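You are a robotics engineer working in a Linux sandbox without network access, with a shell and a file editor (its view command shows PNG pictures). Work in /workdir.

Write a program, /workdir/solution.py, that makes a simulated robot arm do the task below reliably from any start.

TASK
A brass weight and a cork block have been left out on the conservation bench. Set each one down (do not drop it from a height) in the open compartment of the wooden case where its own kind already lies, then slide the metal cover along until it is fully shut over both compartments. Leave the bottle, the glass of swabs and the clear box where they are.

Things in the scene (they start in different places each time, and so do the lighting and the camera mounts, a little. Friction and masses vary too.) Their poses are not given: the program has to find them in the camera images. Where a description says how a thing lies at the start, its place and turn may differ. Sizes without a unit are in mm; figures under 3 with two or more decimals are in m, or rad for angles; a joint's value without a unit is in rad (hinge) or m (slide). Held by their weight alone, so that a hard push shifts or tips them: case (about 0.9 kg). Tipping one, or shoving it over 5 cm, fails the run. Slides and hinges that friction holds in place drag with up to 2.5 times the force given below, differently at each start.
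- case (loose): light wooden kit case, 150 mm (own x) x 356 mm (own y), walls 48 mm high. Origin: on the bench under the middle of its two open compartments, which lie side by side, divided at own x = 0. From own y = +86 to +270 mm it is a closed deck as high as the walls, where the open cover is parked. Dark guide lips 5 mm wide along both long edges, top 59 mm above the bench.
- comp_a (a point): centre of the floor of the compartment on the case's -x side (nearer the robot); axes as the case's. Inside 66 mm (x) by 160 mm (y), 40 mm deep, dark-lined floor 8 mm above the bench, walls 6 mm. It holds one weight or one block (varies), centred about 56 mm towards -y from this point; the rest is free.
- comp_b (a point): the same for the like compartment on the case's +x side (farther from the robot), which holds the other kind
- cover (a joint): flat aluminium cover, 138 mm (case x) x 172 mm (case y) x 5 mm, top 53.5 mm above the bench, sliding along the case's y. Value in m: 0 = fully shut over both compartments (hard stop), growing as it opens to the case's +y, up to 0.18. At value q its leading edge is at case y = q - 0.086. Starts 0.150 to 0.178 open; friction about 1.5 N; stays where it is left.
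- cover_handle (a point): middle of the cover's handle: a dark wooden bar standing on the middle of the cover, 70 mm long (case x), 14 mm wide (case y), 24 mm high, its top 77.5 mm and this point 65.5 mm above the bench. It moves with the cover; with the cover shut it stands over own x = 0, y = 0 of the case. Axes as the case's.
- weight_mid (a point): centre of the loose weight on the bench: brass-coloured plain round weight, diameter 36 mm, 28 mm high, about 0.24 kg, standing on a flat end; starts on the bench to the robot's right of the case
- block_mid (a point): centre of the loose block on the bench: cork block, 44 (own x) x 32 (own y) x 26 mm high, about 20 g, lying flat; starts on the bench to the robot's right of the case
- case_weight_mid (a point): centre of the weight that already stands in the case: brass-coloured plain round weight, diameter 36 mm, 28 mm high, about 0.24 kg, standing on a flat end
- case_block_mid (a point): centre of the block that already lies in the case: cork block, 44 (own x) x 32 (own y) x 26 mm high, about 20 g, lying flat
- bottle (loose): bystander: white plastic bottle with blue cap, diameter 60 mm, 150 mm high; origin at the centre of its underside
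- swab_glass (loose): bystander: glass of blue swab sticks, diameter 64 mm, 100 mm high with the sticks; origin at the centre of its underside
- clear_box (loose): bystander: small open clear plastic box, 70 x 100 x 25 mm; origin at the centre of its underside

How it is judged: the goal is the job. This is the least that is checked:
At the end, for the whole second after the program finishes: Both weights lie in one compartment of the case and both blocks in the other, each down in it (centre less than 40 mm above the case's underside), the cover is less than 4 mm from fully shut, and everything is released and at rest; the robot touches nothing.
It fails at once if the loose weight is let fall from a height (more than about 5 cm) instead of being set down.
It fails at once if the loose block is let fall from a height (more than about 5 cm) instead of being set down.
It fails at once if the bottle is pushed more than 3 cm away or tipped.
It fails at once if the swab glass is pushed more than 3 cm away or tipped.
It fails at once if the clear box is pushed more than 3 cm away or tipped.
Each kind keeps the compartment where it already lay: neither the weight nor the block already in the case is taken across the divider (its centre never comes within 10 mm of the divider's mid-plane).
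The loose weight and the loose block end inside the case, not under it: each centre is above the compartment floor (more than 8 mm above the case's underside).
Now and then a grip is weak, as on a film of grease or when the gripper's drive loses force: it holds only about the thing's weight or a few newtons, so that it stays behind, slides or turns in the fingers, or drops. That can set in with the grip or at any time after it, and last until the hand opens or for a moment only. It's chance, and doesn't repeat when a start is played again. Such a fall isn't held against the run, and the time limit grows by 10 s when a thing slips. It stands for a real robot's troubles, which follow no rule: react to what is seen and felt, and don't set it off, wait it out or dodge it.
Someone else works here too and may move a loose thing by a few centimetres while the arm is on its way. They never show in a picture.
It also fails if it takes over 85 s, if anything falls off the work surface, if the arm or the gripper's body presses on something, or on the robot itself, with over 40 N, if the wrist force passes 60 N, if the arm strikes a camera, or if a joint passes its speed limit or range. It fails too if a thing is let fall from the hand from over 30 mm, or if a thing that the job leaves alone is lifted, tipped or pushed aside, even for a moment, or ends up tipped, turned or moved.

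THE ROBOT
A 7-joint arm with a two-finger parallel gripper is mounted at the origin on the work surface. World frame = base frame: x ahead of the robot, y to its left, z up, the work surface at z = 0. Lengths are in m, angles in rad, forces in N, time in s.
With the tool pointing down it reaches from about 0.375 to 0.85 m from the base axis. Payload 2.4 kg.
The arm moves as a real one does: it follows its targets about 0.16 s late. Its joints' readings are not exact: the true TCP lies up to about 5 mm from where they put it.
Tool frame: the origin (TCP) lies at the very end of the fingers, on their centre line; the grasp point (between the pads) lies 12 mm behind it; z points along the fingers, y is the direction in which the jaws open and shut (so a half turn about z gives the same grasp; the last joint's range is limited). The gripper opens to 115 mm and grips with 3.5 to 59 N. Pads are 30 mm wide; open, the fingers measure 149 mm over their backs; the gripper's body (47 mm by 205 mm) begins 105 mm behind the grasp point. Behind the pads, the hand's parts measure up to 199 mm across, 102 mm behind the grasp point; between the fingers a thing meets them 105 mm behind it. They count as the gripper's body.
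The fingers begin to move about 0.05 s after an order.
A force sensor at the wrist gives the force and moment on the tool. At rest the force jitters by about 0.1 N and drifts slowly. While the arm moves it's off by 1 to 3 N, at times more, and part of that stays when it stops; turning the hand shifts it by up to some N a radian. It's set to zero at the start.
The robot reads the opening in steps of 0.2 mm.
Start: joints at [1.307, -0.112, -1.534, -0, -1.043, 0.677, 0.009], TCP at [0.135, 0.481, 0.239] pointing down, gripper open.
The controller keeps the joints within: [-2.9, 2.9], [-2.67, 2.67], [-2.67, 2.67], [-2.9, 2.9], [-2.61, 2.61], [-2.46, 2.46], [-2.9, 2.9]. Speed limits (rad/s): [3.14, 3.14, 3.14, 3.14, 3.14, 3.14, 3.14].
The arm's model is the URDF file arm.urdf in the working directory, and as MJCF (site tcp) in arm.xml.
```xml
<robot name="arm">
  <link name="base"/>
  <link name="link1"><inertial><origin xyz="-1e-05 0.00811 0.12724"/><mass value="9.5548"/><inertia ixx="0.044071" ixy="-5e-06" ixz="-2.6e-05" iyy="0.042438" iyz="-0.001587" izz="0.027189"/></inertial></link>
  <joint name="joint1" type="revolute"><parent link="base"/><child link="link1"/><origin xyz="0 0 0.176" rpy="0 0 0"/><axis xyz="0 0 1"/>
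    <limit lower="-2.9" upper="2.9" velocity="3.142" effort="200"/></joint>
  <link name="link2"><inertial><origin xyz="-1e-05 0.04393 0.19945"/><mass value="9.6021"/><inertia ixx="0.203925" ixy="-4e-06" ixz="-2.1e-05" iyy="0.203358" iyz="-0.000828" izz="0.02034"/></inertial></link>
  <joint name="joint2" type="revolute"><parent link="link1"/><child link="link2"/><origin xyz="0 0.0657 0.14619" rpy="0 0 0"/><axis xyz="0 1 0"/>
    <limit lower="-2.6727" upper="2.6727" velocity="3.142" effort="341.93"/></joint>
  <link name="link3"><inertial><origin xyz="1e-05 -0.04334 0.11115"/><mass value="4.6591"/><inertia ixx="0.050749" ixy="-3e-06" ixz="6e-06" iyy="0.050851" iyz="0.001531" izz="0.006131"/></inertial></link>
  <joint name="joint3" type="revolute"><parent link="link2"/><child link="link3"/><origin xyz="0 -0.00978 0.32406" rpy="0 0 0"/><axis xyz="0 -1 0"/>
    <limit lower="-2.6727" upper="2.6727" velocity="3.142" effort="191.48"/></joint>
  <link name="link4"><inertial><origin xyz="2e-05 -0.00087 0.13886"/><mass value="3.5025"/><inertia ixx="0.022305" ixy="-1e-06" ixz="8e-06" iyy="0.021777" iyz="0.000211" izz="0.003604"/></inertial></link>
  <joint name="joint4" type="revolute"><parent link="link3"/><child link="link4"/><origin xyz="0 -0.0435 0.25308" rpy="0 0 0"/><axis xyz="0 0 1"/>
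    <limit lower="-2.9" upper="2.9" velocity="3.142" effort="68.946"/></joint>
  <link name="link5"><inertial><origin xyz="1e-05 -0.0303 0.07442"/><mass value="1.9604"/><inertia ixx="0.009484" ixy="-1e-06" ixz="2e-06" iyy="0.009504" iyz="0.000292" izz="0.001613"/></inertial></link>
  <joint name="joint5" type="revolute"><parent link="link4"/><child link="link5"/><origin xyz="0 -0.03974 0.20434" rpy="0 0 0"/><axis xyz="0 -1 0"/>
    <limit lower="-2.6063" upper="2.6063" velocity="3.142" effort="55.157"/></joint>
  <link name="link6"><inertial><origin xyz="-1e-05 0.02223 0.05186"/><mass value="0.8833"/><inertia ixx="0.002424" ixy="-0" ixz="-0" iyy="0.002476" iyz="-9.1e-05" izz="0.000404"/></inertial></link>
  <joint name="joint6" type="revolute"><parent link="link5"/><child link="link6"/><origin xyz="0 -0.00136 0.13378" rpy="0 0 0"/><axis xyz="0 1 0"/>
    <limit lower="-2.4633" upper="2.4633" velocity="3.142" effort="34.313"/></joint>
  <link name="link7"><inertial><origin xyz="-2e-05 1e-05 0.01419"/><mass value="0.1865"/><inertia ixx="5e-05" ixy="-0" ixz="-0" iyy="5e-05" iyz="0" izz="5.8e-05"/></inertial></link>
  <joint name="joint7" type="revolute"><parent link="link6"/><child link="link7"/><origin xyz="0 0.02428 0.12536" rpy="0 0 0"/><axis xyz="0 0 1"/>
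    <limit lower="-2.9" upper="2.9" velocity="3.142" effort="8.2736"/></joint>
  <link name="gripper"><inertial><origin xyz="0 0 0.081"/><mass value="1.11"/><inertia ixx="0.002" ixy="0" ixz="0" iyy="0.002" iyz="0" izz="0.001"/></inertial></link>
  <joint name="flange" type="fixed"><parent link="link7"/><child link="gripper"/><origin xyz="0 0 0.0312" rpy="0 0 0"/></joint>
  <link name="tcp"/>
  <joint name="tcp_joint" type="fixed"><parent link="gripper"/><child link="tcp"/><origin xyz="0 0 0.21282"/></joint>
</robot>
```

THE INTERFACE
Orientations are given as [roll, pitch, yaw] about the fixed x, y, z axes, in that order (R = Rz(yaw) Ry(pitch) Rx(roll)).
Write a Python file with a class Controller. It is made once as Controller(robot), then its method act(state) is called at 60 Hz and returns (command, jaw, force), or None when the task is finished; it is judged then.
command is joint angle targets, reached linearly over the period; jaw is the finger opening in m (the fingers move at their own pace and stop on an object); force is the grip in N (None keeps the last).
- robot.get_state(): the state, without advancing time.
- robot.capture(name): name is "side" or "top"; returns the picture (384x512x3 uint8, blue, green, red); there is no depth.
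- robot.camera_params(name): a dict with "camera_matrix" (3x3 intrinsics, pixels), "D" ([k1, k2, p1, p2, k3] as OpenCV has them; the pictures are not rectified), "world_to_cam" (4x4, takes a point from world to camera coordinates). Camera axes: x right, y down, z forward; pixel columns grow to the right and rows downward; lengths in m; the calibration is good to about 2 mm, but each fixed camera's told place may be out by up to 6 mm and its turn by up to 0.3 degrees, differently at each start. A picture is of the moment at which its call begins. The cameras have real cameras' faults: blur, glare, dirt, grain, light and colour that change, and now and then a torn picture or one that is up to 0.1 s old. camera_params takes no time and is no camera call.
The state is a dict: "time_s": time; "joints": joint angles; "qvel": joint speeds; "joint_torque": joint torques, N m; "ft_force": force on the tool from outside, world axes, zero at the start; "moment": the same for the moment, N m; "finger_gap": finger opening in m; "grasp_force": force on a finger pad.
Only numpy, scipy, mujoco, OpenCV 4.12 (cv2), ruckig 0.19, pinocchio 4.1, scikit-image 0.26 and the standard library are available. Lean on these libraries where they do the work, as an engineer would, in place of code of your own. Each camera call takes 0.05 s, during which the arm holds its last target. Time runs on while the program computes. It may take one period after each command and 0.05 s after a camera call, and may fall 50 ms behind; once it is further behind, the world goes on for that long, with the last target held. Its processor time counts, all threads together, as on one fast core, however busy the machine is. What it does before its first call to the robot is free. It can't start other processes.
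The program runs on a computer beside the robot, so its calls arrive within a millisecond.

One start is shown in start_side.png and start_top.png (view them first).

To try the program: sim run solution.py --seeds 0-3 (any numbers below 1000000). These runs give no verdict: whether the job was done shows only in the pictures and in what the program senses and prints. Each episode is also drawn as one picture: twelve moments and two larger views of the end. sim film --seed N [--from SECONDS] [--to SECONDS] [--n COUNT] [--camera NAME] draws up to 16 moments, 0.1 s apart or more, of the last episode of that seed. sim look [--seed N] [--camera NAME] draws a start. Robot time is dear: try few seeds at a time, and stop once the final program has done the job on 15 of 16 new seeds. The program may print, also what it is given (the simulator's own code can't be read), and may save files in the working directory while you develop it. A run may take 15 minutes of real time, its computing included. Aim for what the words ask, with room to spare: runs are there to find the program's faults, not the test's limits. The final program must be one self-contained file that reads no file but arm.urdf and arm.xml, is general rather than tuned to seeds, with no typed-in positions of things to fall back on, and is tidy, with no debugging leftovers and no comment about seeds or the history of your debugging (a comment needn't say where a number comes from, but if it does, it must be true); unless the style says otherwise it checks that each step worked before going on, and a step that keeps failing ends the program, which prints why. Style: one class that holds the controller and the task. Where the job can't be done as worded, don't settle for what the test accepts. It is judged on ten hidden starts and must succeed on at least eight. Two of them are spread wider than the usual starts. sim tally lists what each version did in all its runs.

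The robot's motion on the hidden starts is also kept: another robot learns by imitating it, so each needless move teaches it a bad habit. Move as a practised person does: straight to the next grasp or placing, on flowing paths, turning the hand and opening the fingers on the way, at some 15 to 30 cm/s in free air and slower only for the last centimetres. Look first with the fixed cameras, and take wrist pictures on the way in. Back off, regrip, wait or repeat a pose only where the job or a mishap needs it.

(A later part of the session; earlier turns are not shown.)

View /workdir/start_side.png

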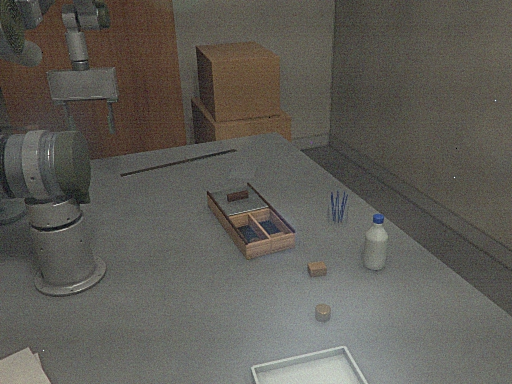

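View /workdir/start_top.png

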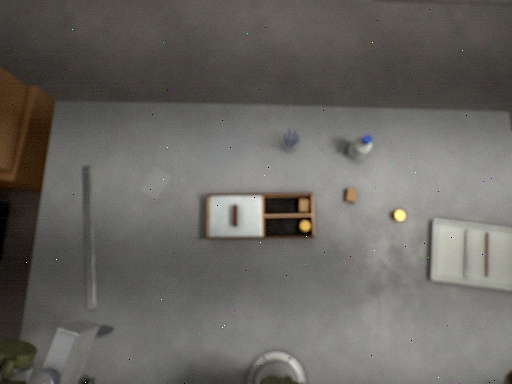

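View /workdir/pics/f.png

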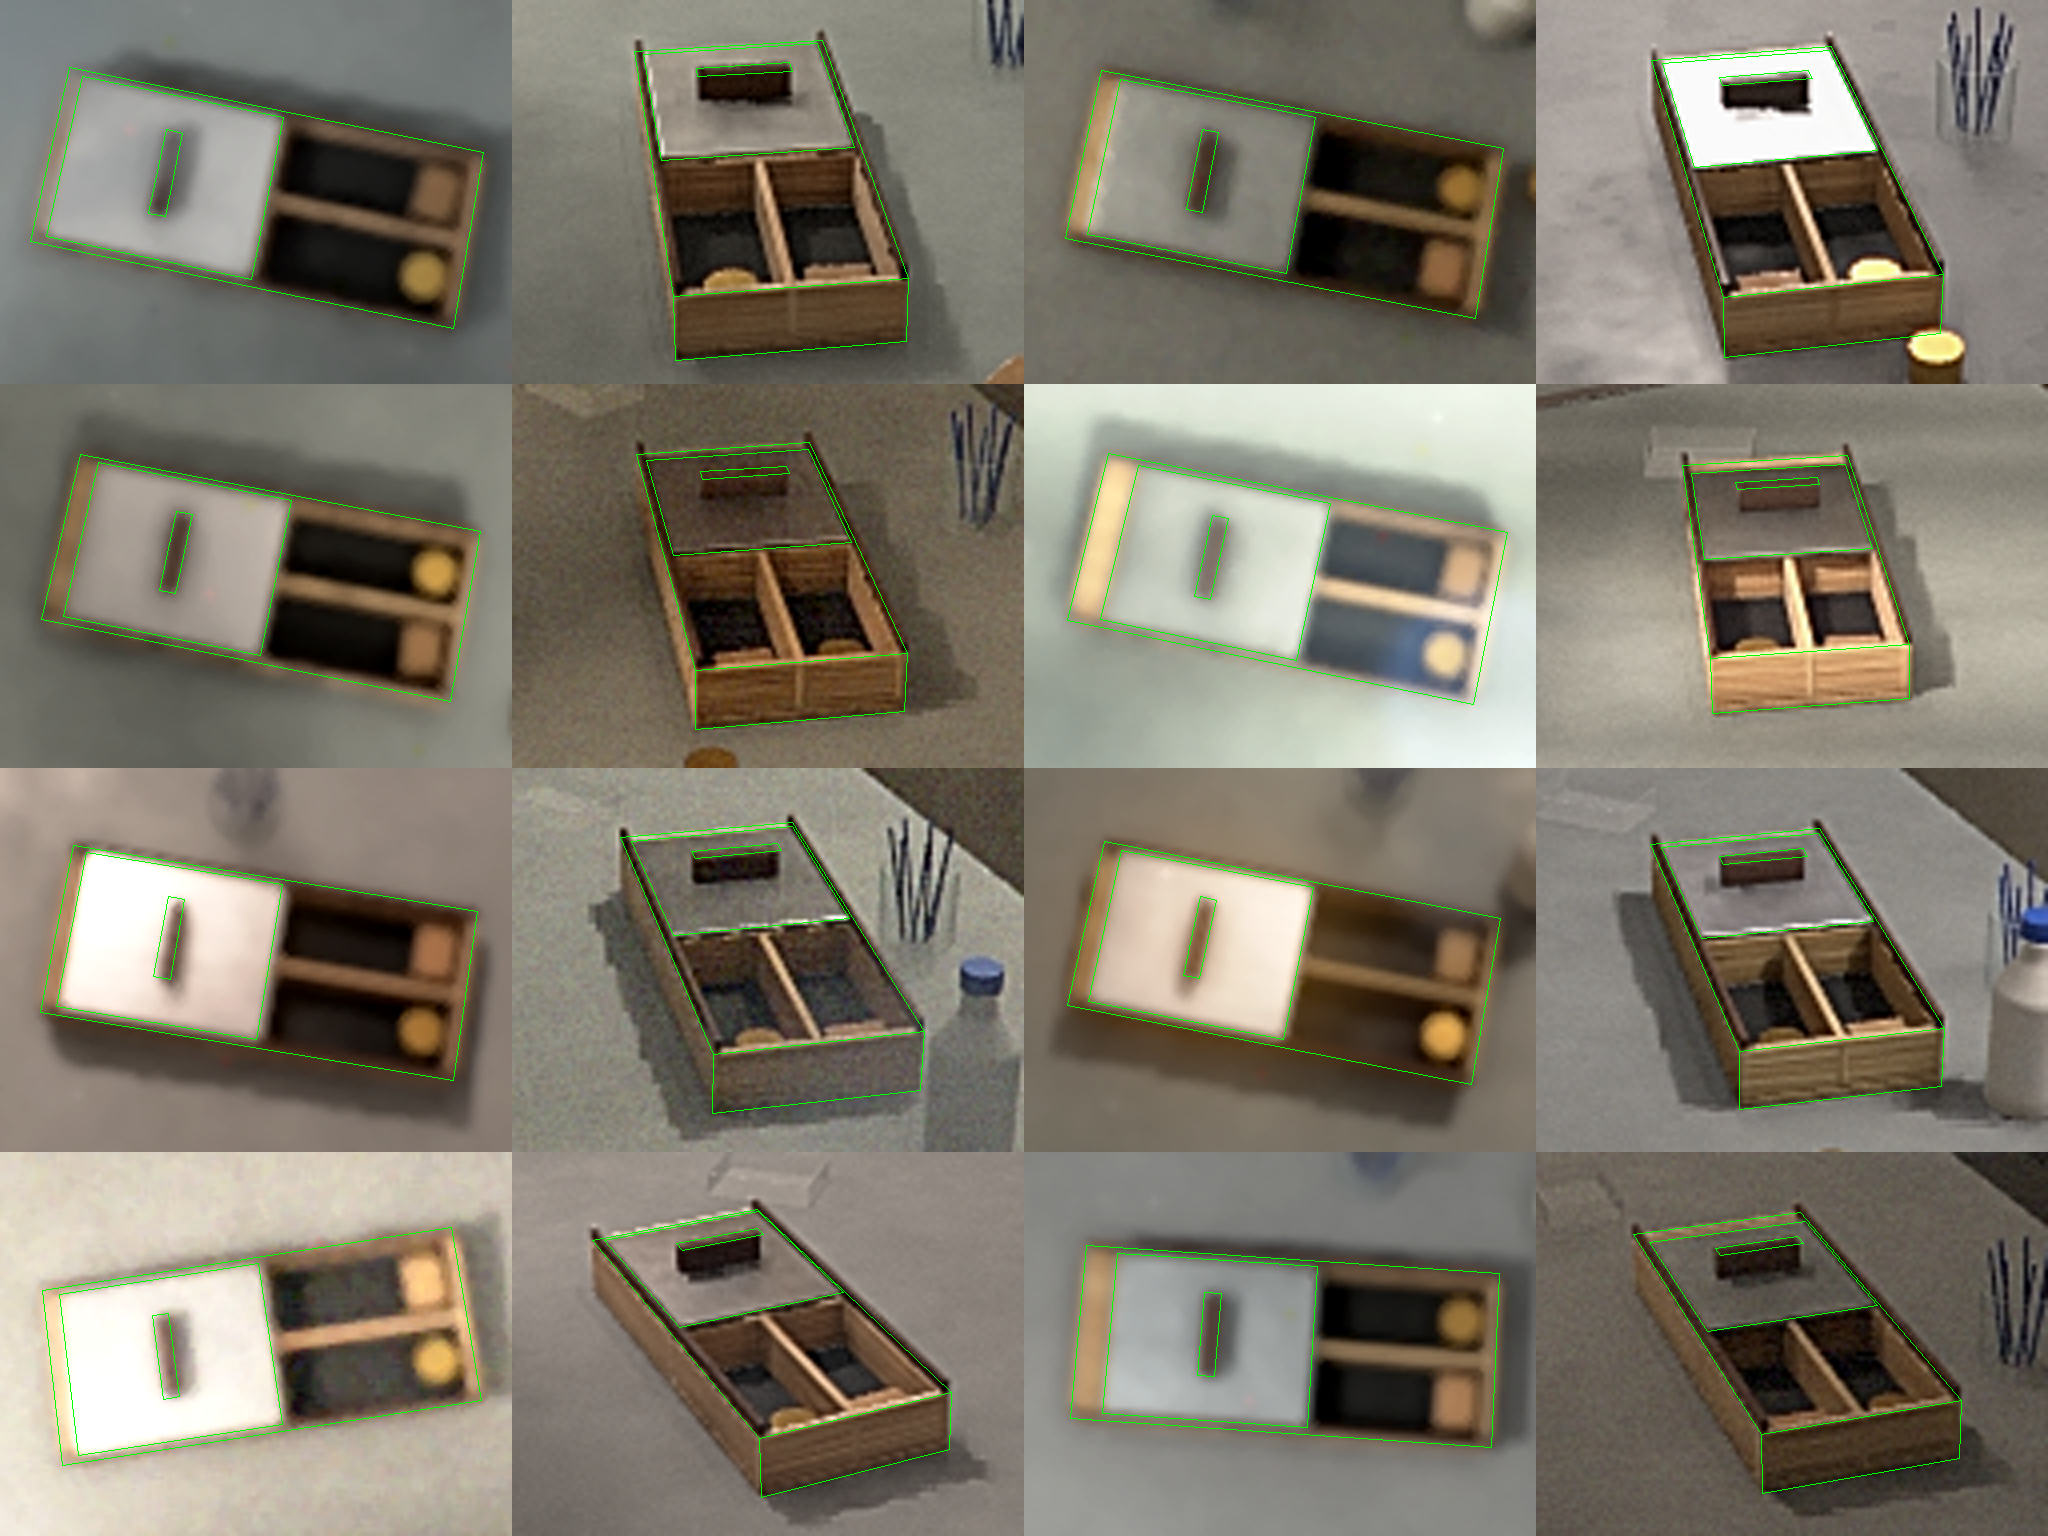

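```bash
cd /workdir; cat > probe.py <<'E'
import numpy as np, mujoco, pickle, time
class Controller:
    def __init__(s,r):
        s.r=r; s.m=mujoco.MjModel.from_xml_path('arm.xml'); s.d=mujoco.MjData(s.m); s.g=s.run(); s.log=[]; s.jaw=.115; s.pics=[]
    def fk(s,q):
        s.d.qpos[:]=q; mujoco.mj_kinematics(s.m,s.d); mujoco.mj_comPos(s.m,s.d); return s.d.site_xpos[0].copy(),s.d.site_xmat[0].reshape(3,3).copy()
    def ik(s,p):
        c,n=np.cos(p[3]),np.sin(p[3]); R=np.array([[-c,-n,0],[-n,c,0],[0,0,-1]]); J=np.zeros((6,7))
        for _ in range(3):
            x,M=s.fk(s.q); mujoco.mj_jacSite(s.m,s.d,J[:3],J[3:],0)
            s.q=s.q+np.linalg.pinv(J)@np.r_[p[:3]-x,.5*np.cross(M.T,R.T).sum(0)]
        s.p=np.array(p)
    def go(s,p,T,lin=False):
        a=s.p.copy()
        for k in range(1,int(T*60)+1):
            u=k/60/T; s.ik(a+(np.array(p)-a)*(u if lin else u**3*(10-15*u+6*u*u))); yield
    def run(s):
        s.q=s.st['joints'].copy(); x,M=s.fk(s.q); s.p=np.r_[x,np.arctan2(-M[0,1],M[1,1])]; print(s.p)
        yield from s.go([.33,.36,.12,0],1.5); s.jaw=.05
        yield from s.go(s.p,.8)
        yield from s.go([.33,.36,.04,0],.4,True)
        yield from s.go(s.p,.7); s.jaw=0
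        s.pics.append((s.r.capture('side'),s.r.capture('top')))
        yield from s.go([.33,.36,.012,0],.7)
        f0=s.st['ft_force'][2]
        while s.st['ft_force'][2]-f0<3: s.ik(s.p-[0,0,.015/60,0]); yield
        yield from s.go(s.p,.5)
        yield from s.go([.33,.36,.1,0],.7)
        pickle.dump((s.log,s.pics),open('probe.pkl','wb'))
    def act(s,st):
        s.st=st
        try: next(s.g)
        except StopIteration: return None
        s.log.append(np.r_[st['time_s'],s.p[:3],s.fk(st['joints'])[0],st['ft_force'],st['finger_gap'],st['grasp_force']])
        return s.q,s.jaw,20
E
sim run probe.py --seeds 0-0; python3 -c "
import pickle,numpy as np,cv2
np.set_printoptions(precision=2,suppress=True,linewidth=200,threshold=99999)
L,p=pickle.load(open('probe.pkl','rb'));L=np.array(L);L[:,1:7]*=1e3;L[:,10]*=1e3
print(L[:90:6]);print(L[90:::2] if 0 else L[90::3])
cv2.imwrite('pics/p.png',cv2.resize(p[0][0][60:240,80:280],None,fx=5,fy=5,interpolation=2))"
```

```text
seed 0: ran (7.53 s)
  peaks (forces smoothed over 0.04 s; joint_speed as a share of its limit): {'wrist_N': 14.32, 'joint_speed': 0.32}
  printed:
    [0.13255214 0.47596463 0.23000967 1.29814908]
seed 0 drawn, picture: /workdir/pics/film_25_0.png
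1 run
  File "<string>", line 5
    print(L[:90:6]);print(L[90:::2] if 0 else L[90::3])
                                ^
SyntaxError: invalid syntax
```

```bash
cd /workdir; python3 -c "
import pickle,numpy as np,cv2
np.set_printoptions(precision=2,suppress=True,linewidth=200,threshold=99999)
L,p=pickle.load(open('probe.pkl','rb'));L=np.array(L);L[:,1:7]*=1e3;L[:,10]*=1e3
print(L[:90:6]);print(L[90::3])
cv2.imwrite('pics/p.png',cv2.resize(p[0][0][60:240,80:280],None,fx=5,fy=5,interpolation=2))"
```

View /workdir/pics/p.png

```text
[[  0.   132.55 475.96 230.01 132.55 475.96 230.01   0.     0.     0.   115.29   0.  ]
 [  0.1  133.38 475.48 229.55 132.56 475.77 228.62   0.29   1.22   0.59 115.11   0.  ]
 [  0.2  137.29 473.18 227.37 131.59 473.31 225.69  -1.1   -0.18  -1.26 114.92   0.  ]
 [  0.3  145.74 468.22 222.66 132.71 473.78 226.02  -1.48   0.1    0.11 114.92   0.  ]
 [  0.4  159.2  460.32 215.16 138.84 471.64 224.44  -1.05   0.25   0.46 114.92   0.  ]
 [  0.5  177.3  449.69 205.08 149.28 466.   219.1   -0.53   0.23   0.24 114.92   0.  ]
 [  0.6  199.05 436.91 192.96 164.3  457.16 210.78  -0.79  -0.06  -0.13 114.92   0.  ]
 [  0.7  223.06 422.81 179.58 183.3  445.25 200.07  -0.48  -0.13  -0.15 114.92   0.  ]
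 [  0.8  247.64 408.37 165.89 205.09 430.95 187.47   0.16  -0.54  -0.9  114.92   0.  ]
 [  0.9  271.08 394.61 152.83 229.11 417.14 174.25   0.9   -1.15  -1.09 114.92   0.  ]
 [  1.   291.76 382.46 141.31 253.31 403.52 163.16   1.69  -1.35  -0.68 114.92   0.  ]
 [  1.1  308.39 372.69 132.04 275.89 390.82 151.23   2.27  -1.78  -0.87 114.92   0.  ]
 [  1.2  320.18 365.77 125.47 294.72 379.06 140.13   3.1   -1.54  -1.17 114.92   0.  ]
 [  1.3  327.02 361.75 121.66 309.57 370.13 131.62   1.77  -2.64  -0.88 114.92   0.  ]
 [  1.4  329.69 360.18 120.17 319.6  364.   125.81   2.61  -1.81  -1.22 114.92   0.  ]]
[[  1.5  330.   360.   120.   325.31 360.98 122.68   2.41  -2.41  -0.82 114.92   0.  ]
 [  1.55 330.   360.   120.   327.1  360.57 121.88   2.31  -2.49  -0.58 114.92   0.  ]
 [  1.6  330.   360.   120.   328.11 360.33 121.34   2.23  -2.16  -0.58 112.36   0.  ]
 [  1.65 330.   360.   120.   328.5  360.21 120.91   2.33  -2.18  -0.46 107.42   0.  ]
 [  1.7  330.   360.   120.   328.68 360.16 120.59   2.07  -2.44  -0.73 101.56   0.  ]
 [  1.75 330.   360.   120.   328.88 360.15 120.38   2.34  -2.24  -0.81  95.53   0.  ]
 [  1.8  330.   360.   120.   329.05 360.13 120.22   2.17  -2.32  -0.68  89.3    0.  ]
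 [  1.85 330.   360.   120.   329.16 360.07 120.07   2.32  -2.2   -0.73  83.27   0.  ]
 [  1.9  330.   360.   120.   329.23 360.   119.94   2.27  -2.28  -0.67  77.04   0.  ]
 [  1.95 330.   360.   120.   329.34 359.94 119.85   2.4   -2.29  -0.61  70.82   0.  ]
 [  2.   330.   360.   120.   329.43 359.9  119.79   2.23  -2.43  -0.57  64.6    0.  ]
 [  2.05 330.   360.   120.   329.49 359.85 119.74   2.26  -2.4   -0.82  58.38   0.  ]
 [  2.1  330.   360.   120.   329.55 359.81 119.7    2.18  -2.35  -0.73  53.07   0.  ]
 [  2.15 330.   360.   120.   329.6  359.78 119.68   2.15  -2.22  -0.92  51.06   0.  ]
 [  2.2  330.   360.   120.   329.64 359.76 119.66   2.05  -2.27  -0.82  50.33   0.  ]
 [  2.25 330.   360.   120.   329.67 359.74 119.64   2.05  -2.18  -0.82  50.14   0.  ]
 [  2.3  330.   360.   116.67 329.69 359.73 119.64   2.03  -2.18  -0.78  49.96   0.  ]
 [  2.35 330.   360.   106.67 329.71 359.73 119.63   2.08  -2.41  -0.61  49.96   0.  ]
 [  2.4  330.   360.    96.67 330.24 360.25 119.47   1.17  -3.09  -0.01  49.96   0.  ]
 [  2.45 330.   360.    86.67 332.48 362.53 117.29   2.38  -1.6    1.84  49.96   0.  ]
 [  2.5  330.   360.    76.67 333.48 363.61 110.68   2.75  -1.6    1.29  49.96   0.  ]
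 [  2.55 330.   360.    66.67 332.08 362.12 100.48   2.17  -2.37   0.05  49.96   0.  ]
 [  2.6  330.   360.    56.67 330.27 360.18  89.26   1.36  -3.42  -0.93  49.96   0.  ]
 [  2.65 330.   360.    46.67 329.56 359.37  78.53   2.01  -2.89  -0.82  49.96   0.  ]
 [  2.7  330.   360.    40.   329.65 359.46  68.45   1.87  -2.14  -1.21  49.96   0.  ]
 [  2.75 330.   360.    40.   329.91 359.75  58.67   2.36  -1.9   -1.02  49.96   0.  ]
 [  2.8  330.   360.    40.   329.55 359.4   49.29   3.14  -1.84  -2.34  49.96   0.  ]
 [  2.85 330.   360.    40.   327.9  357.54  42.46   1.71  -3.55  -2.55  49.96   0.  ]
 [  2.9  330.   360.    40.   327.36 356.96  39.7    1.51  -3.56  -1.98  49.96   0.  ]
 [  2.95 330.   360.    40.   328.85 358.6   39.76   2.25  -2.4   -0.63  49.96   0.  ]
 [  3.   330.   360.    40.   330.51 360.31  40.56   2.48  -2.49   0.14  49.96   0.  ]
 [  3.05 330.   360.    40.   330.71 360.63  40.42   2.62  -2.09  -0.25  49.96   0.  ]
 [  3.1  330.   360.    40.   329.98 359.82  39.83   1.83  -2.75  -0.98  49.96   0.  ]
 [  3.15 330.   360.    40.   330.26 360.09  39.99   2.17  -2.74  -1.21  49.96   0.  ]
 [  3.2  330.   360.    40.   330.73 360.64  40.5    2.32  -2.36  -0.05  49.96   0.  ]
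 [  3.25 330.   360.    40.   330.49 360.36  40.27   2.25  -2.63  -0.22  49.96   0.  ]
 [  3.3  330.   360.    40.   330.11 359.94  39.88   1.82  -2.82  -0.96  49.96   0.  ]
 [  3.35 330.   360.    40.   330.34 360.21  40.12   1.87  -2.84  -0.37  49.96   0.  ]
 [  3.4  330.   360.    40.   330.68 360.56  40.42   2.21  -2.28  -0.07  49.96   0.  ]
 [  3.55 330.   360.    39.79 330.43 360.29  40.19   1.92  -2.52  -0.44  49.96   0.  ]
 [  3.6  330.   360.    39.01 330.59 360.47  40.35   1.87  -2.15  -0.29  47.4    0.  ]
 [  3.65 330.   360.    37.44 330.34 360.21  40.11   1.69  -2.46  -0.53  42.27   0.  ]
 [  3.7  330.   360.    35.07 330.19 360.01  39.8    1.75  -2.54  -0.5   36.6    0.  ]
 [  3.75 330.   360.    32.02 330.23 360.07  39.44   1.81  -2.46  -0.57  30.56   0.  ]
 [  3.8  330.   360.    28.48 330.56 360.43  38.56   1.95  -2.7    0.22  24.34   0.  ]
 [  3.85 330.   360.    24.75 330.95 360.85  36.6    2.31  -2.44   0.31  18.12   0.  ]
 [  3.9  330.   360.    21.12 330.83 360.72  33.59   2.23  -2.69  -0.49  12.08   0.  ]
 [  3.95 330.   360.    17.88 330.43 360.31  29.89   1.87  -2.26  -0.46   5.86   0.  ]
 [  4.   330.   360.    15.26 330.09 359.9   25.93   1.47  -2.12  -0.53   2.01   0.  ]
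 [  4.05 330.   360.    13.42 329.83 359.63  22.12   2.05  -2.43  -0.66   0.73   0.  ]
 [  4.1  330.   360.    12.39 329.66 359.45  18.73   2.09  -2.73  -0.82   0.55   0.  ]
 [  4.15 330.   360.    12.03 329.56 359.32  15.96   2.04  -2.54  -0.84   0.55   0.  ]
 [  4.2  330.   360.    11.75 329.51 359.27  13.95   2.13  -2.55  -0.66   0.55   0.  ]
 [  4.25 330.   360.    11.   329.56 359.33  12.77   2.23  -2.65  -0.62   0.55   0.  ]
 [  4.3  330.   360.    10.25 329.77 359.56  12.25   2.2   -2.65  -0.58   0.55   0.  ]
 [  4.35 330.   360.     9.5  330.17 360.    11.97   2.07  -2.69  -0.63   0.55   0.  ]
 [  4.4  330.   360.     8.75 330.45 360.3   11.54   1.84  -2.36  -0.47   0.55   0.  ]
 [  4.45 330.   360.     8.   330.44 360.29  10.86   2.17  -2.37  -0.69   0.55   0.  ]
 [  4.5  330.   360.     7.25 330.31 360.15  10.03   2.14  -2.58  -0.47   0.55   0.  ]
 [  4.55 330.   360.     6.5  330.21 360.04   9.18   2.18  -2.36  -0.47   0.55   0.  ]
 [  4.6  330.   360.     5.75 330.17 359.99   8.36   2.14  -2.42  -0.37   0.55   0.  ]
 [  4.65 330.   360.     5.   330.16 359.99   7.58   2.04  -2.49  -0.51   0.55   0.  ]
 [  4.7  330.   360.     4.25 330.16 359.98   6.81   1.82  -2.51  -0.3    0.55   0.  ]
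 [  4.75 330.   360.     3.5  330.15 359.97   6.04   1.92  -2.79  -0.24   0.55   0.  ]
 [  4.8  330.   360.     2.75 330.14 359.96   5.26   1.92  -2.52  -0.65   0.55   0.  ]
 [  4.85 330.   360.     2.   330.13 359.94   4.5    2.03  -2.79  -0.59   0.55   0.  ]
 [  4.9  330.   360.     1.25 330.13 359.94   3.75   2.08  -2.52  -0.48   0.55   0.  ]
 [  4.95 330.   360.     0.5  330.12 359.94   2.98   2.07  -2.34  -0.57   0.55   0.  ]
 [  5.   330.   360.    -0.25 330.12 359.93   2.23   1.93  -2.55  -0.51   0.55   0.  ]
 [  5.05 330.   360.    -0.5  330.21 360.     1.97   0.91  -3.28   0.47   0.55   0.  ]
 [  5.1  330.   360.    -0.5  330.63 360.35   1.89   1.19  -3.33   2.62   0.55   1.02]
 [  5.15 330.   360.    -0.5  330.62 360.34   1.84   0.4   -3.94  14.76   0.55   7.95]
 [  5.2  330.   360.    -0.5  330.61 360.34   1.83   0.2   -4.21  13.29   0.55   6.96]
 [  5.25 330.   360.    -0.5  330.62 360.34   1.84   0.07  -4.52  12.59   0.55   6.38]
 [  5.3  330.   360.    -0.5  330.62 360.35   1.83   0.22  -4.21  14.61   0.55   7.65]
 [  5.35 330.   360.    -0.5  330.62 360.35   1.84   0.23  -4.16  14.21   0.55   7.19]
 [  5.4  330.   360.    -0.5  330.62 360.34   1.83   0.05  -4.22  13.74   0.55   7.13]
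 [  5.45 330.   360.    -0.5  330.62 360.35   1.83   0.09  -4.3   14.2    0.55   7.29]
 [  5.5  330.   360.    -0.5  330.61 360.34   1.83   0.02  -4.36  13.88   0.55   7.23]
 [  5.55 330.   360.    -0.4  330.62 360.34   1.83   0.15  -4.43  14.23   0.55   7.22]
 [  5.6  330.   360.     0.91 330.62 360.35   1.84   0.02  -4.54  14.03   0.55   7.25]
 [  5.65 330.   360.     4.61 330.62 360.35   1.83   0.01  -4.28  14.15   0.55   7.24]
 [  5.7  330.   360.    11.21 330.61 360.34   1.83  -0.02  -4.24  14.06   0.55   7.24]
 [  5.75 330.   360.    20.59 330.61 360.34   1.84   0.18  -4.35  13.14   0.55   6.82]
 [  5.8  330.   360.    32.23 330.55 360.29   1.95   3.56  -1.26  -1.2    0.55   0.01]
 [  5.85 330.   360.    45.27 327.7  357.39   4.09   1.94  -2.82  -3.45   0.55   0.  ]
 [  5.9  330.   360.    58.67 325.23 354.62  11.32   0.35  -5.17  -2.45   0.55   0.  ]
 [  5.95 330.   360.    71.35 326.33 355.8   23.27   2.43  -3.07  -1.58   0.55   0.  ]
 [  6.   330.   360.    82.32 328.87 358.6   38.     3.15  -1.61  -0.31   0.55   0.  ]
 [  6.05 330.   360.    90.82 330.83 360.72  53.19   2.45  -2.04   0.33   0.55   0.  ]
 [  6.1  330.   360.    96.43 331.74 361.72  67.13   2.49  -1.73   0.94   0.55   0.  ]
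 [  6.15 330.   360.    99.25 332.06 362.08  78.92   1.97  -2.17   1.29   0.55   0.  ]
 [  6.2  330.   360.    99.99 332.16 362.18  88.08   2.12  -2.57   1.28   0.55   0.  ]]
```

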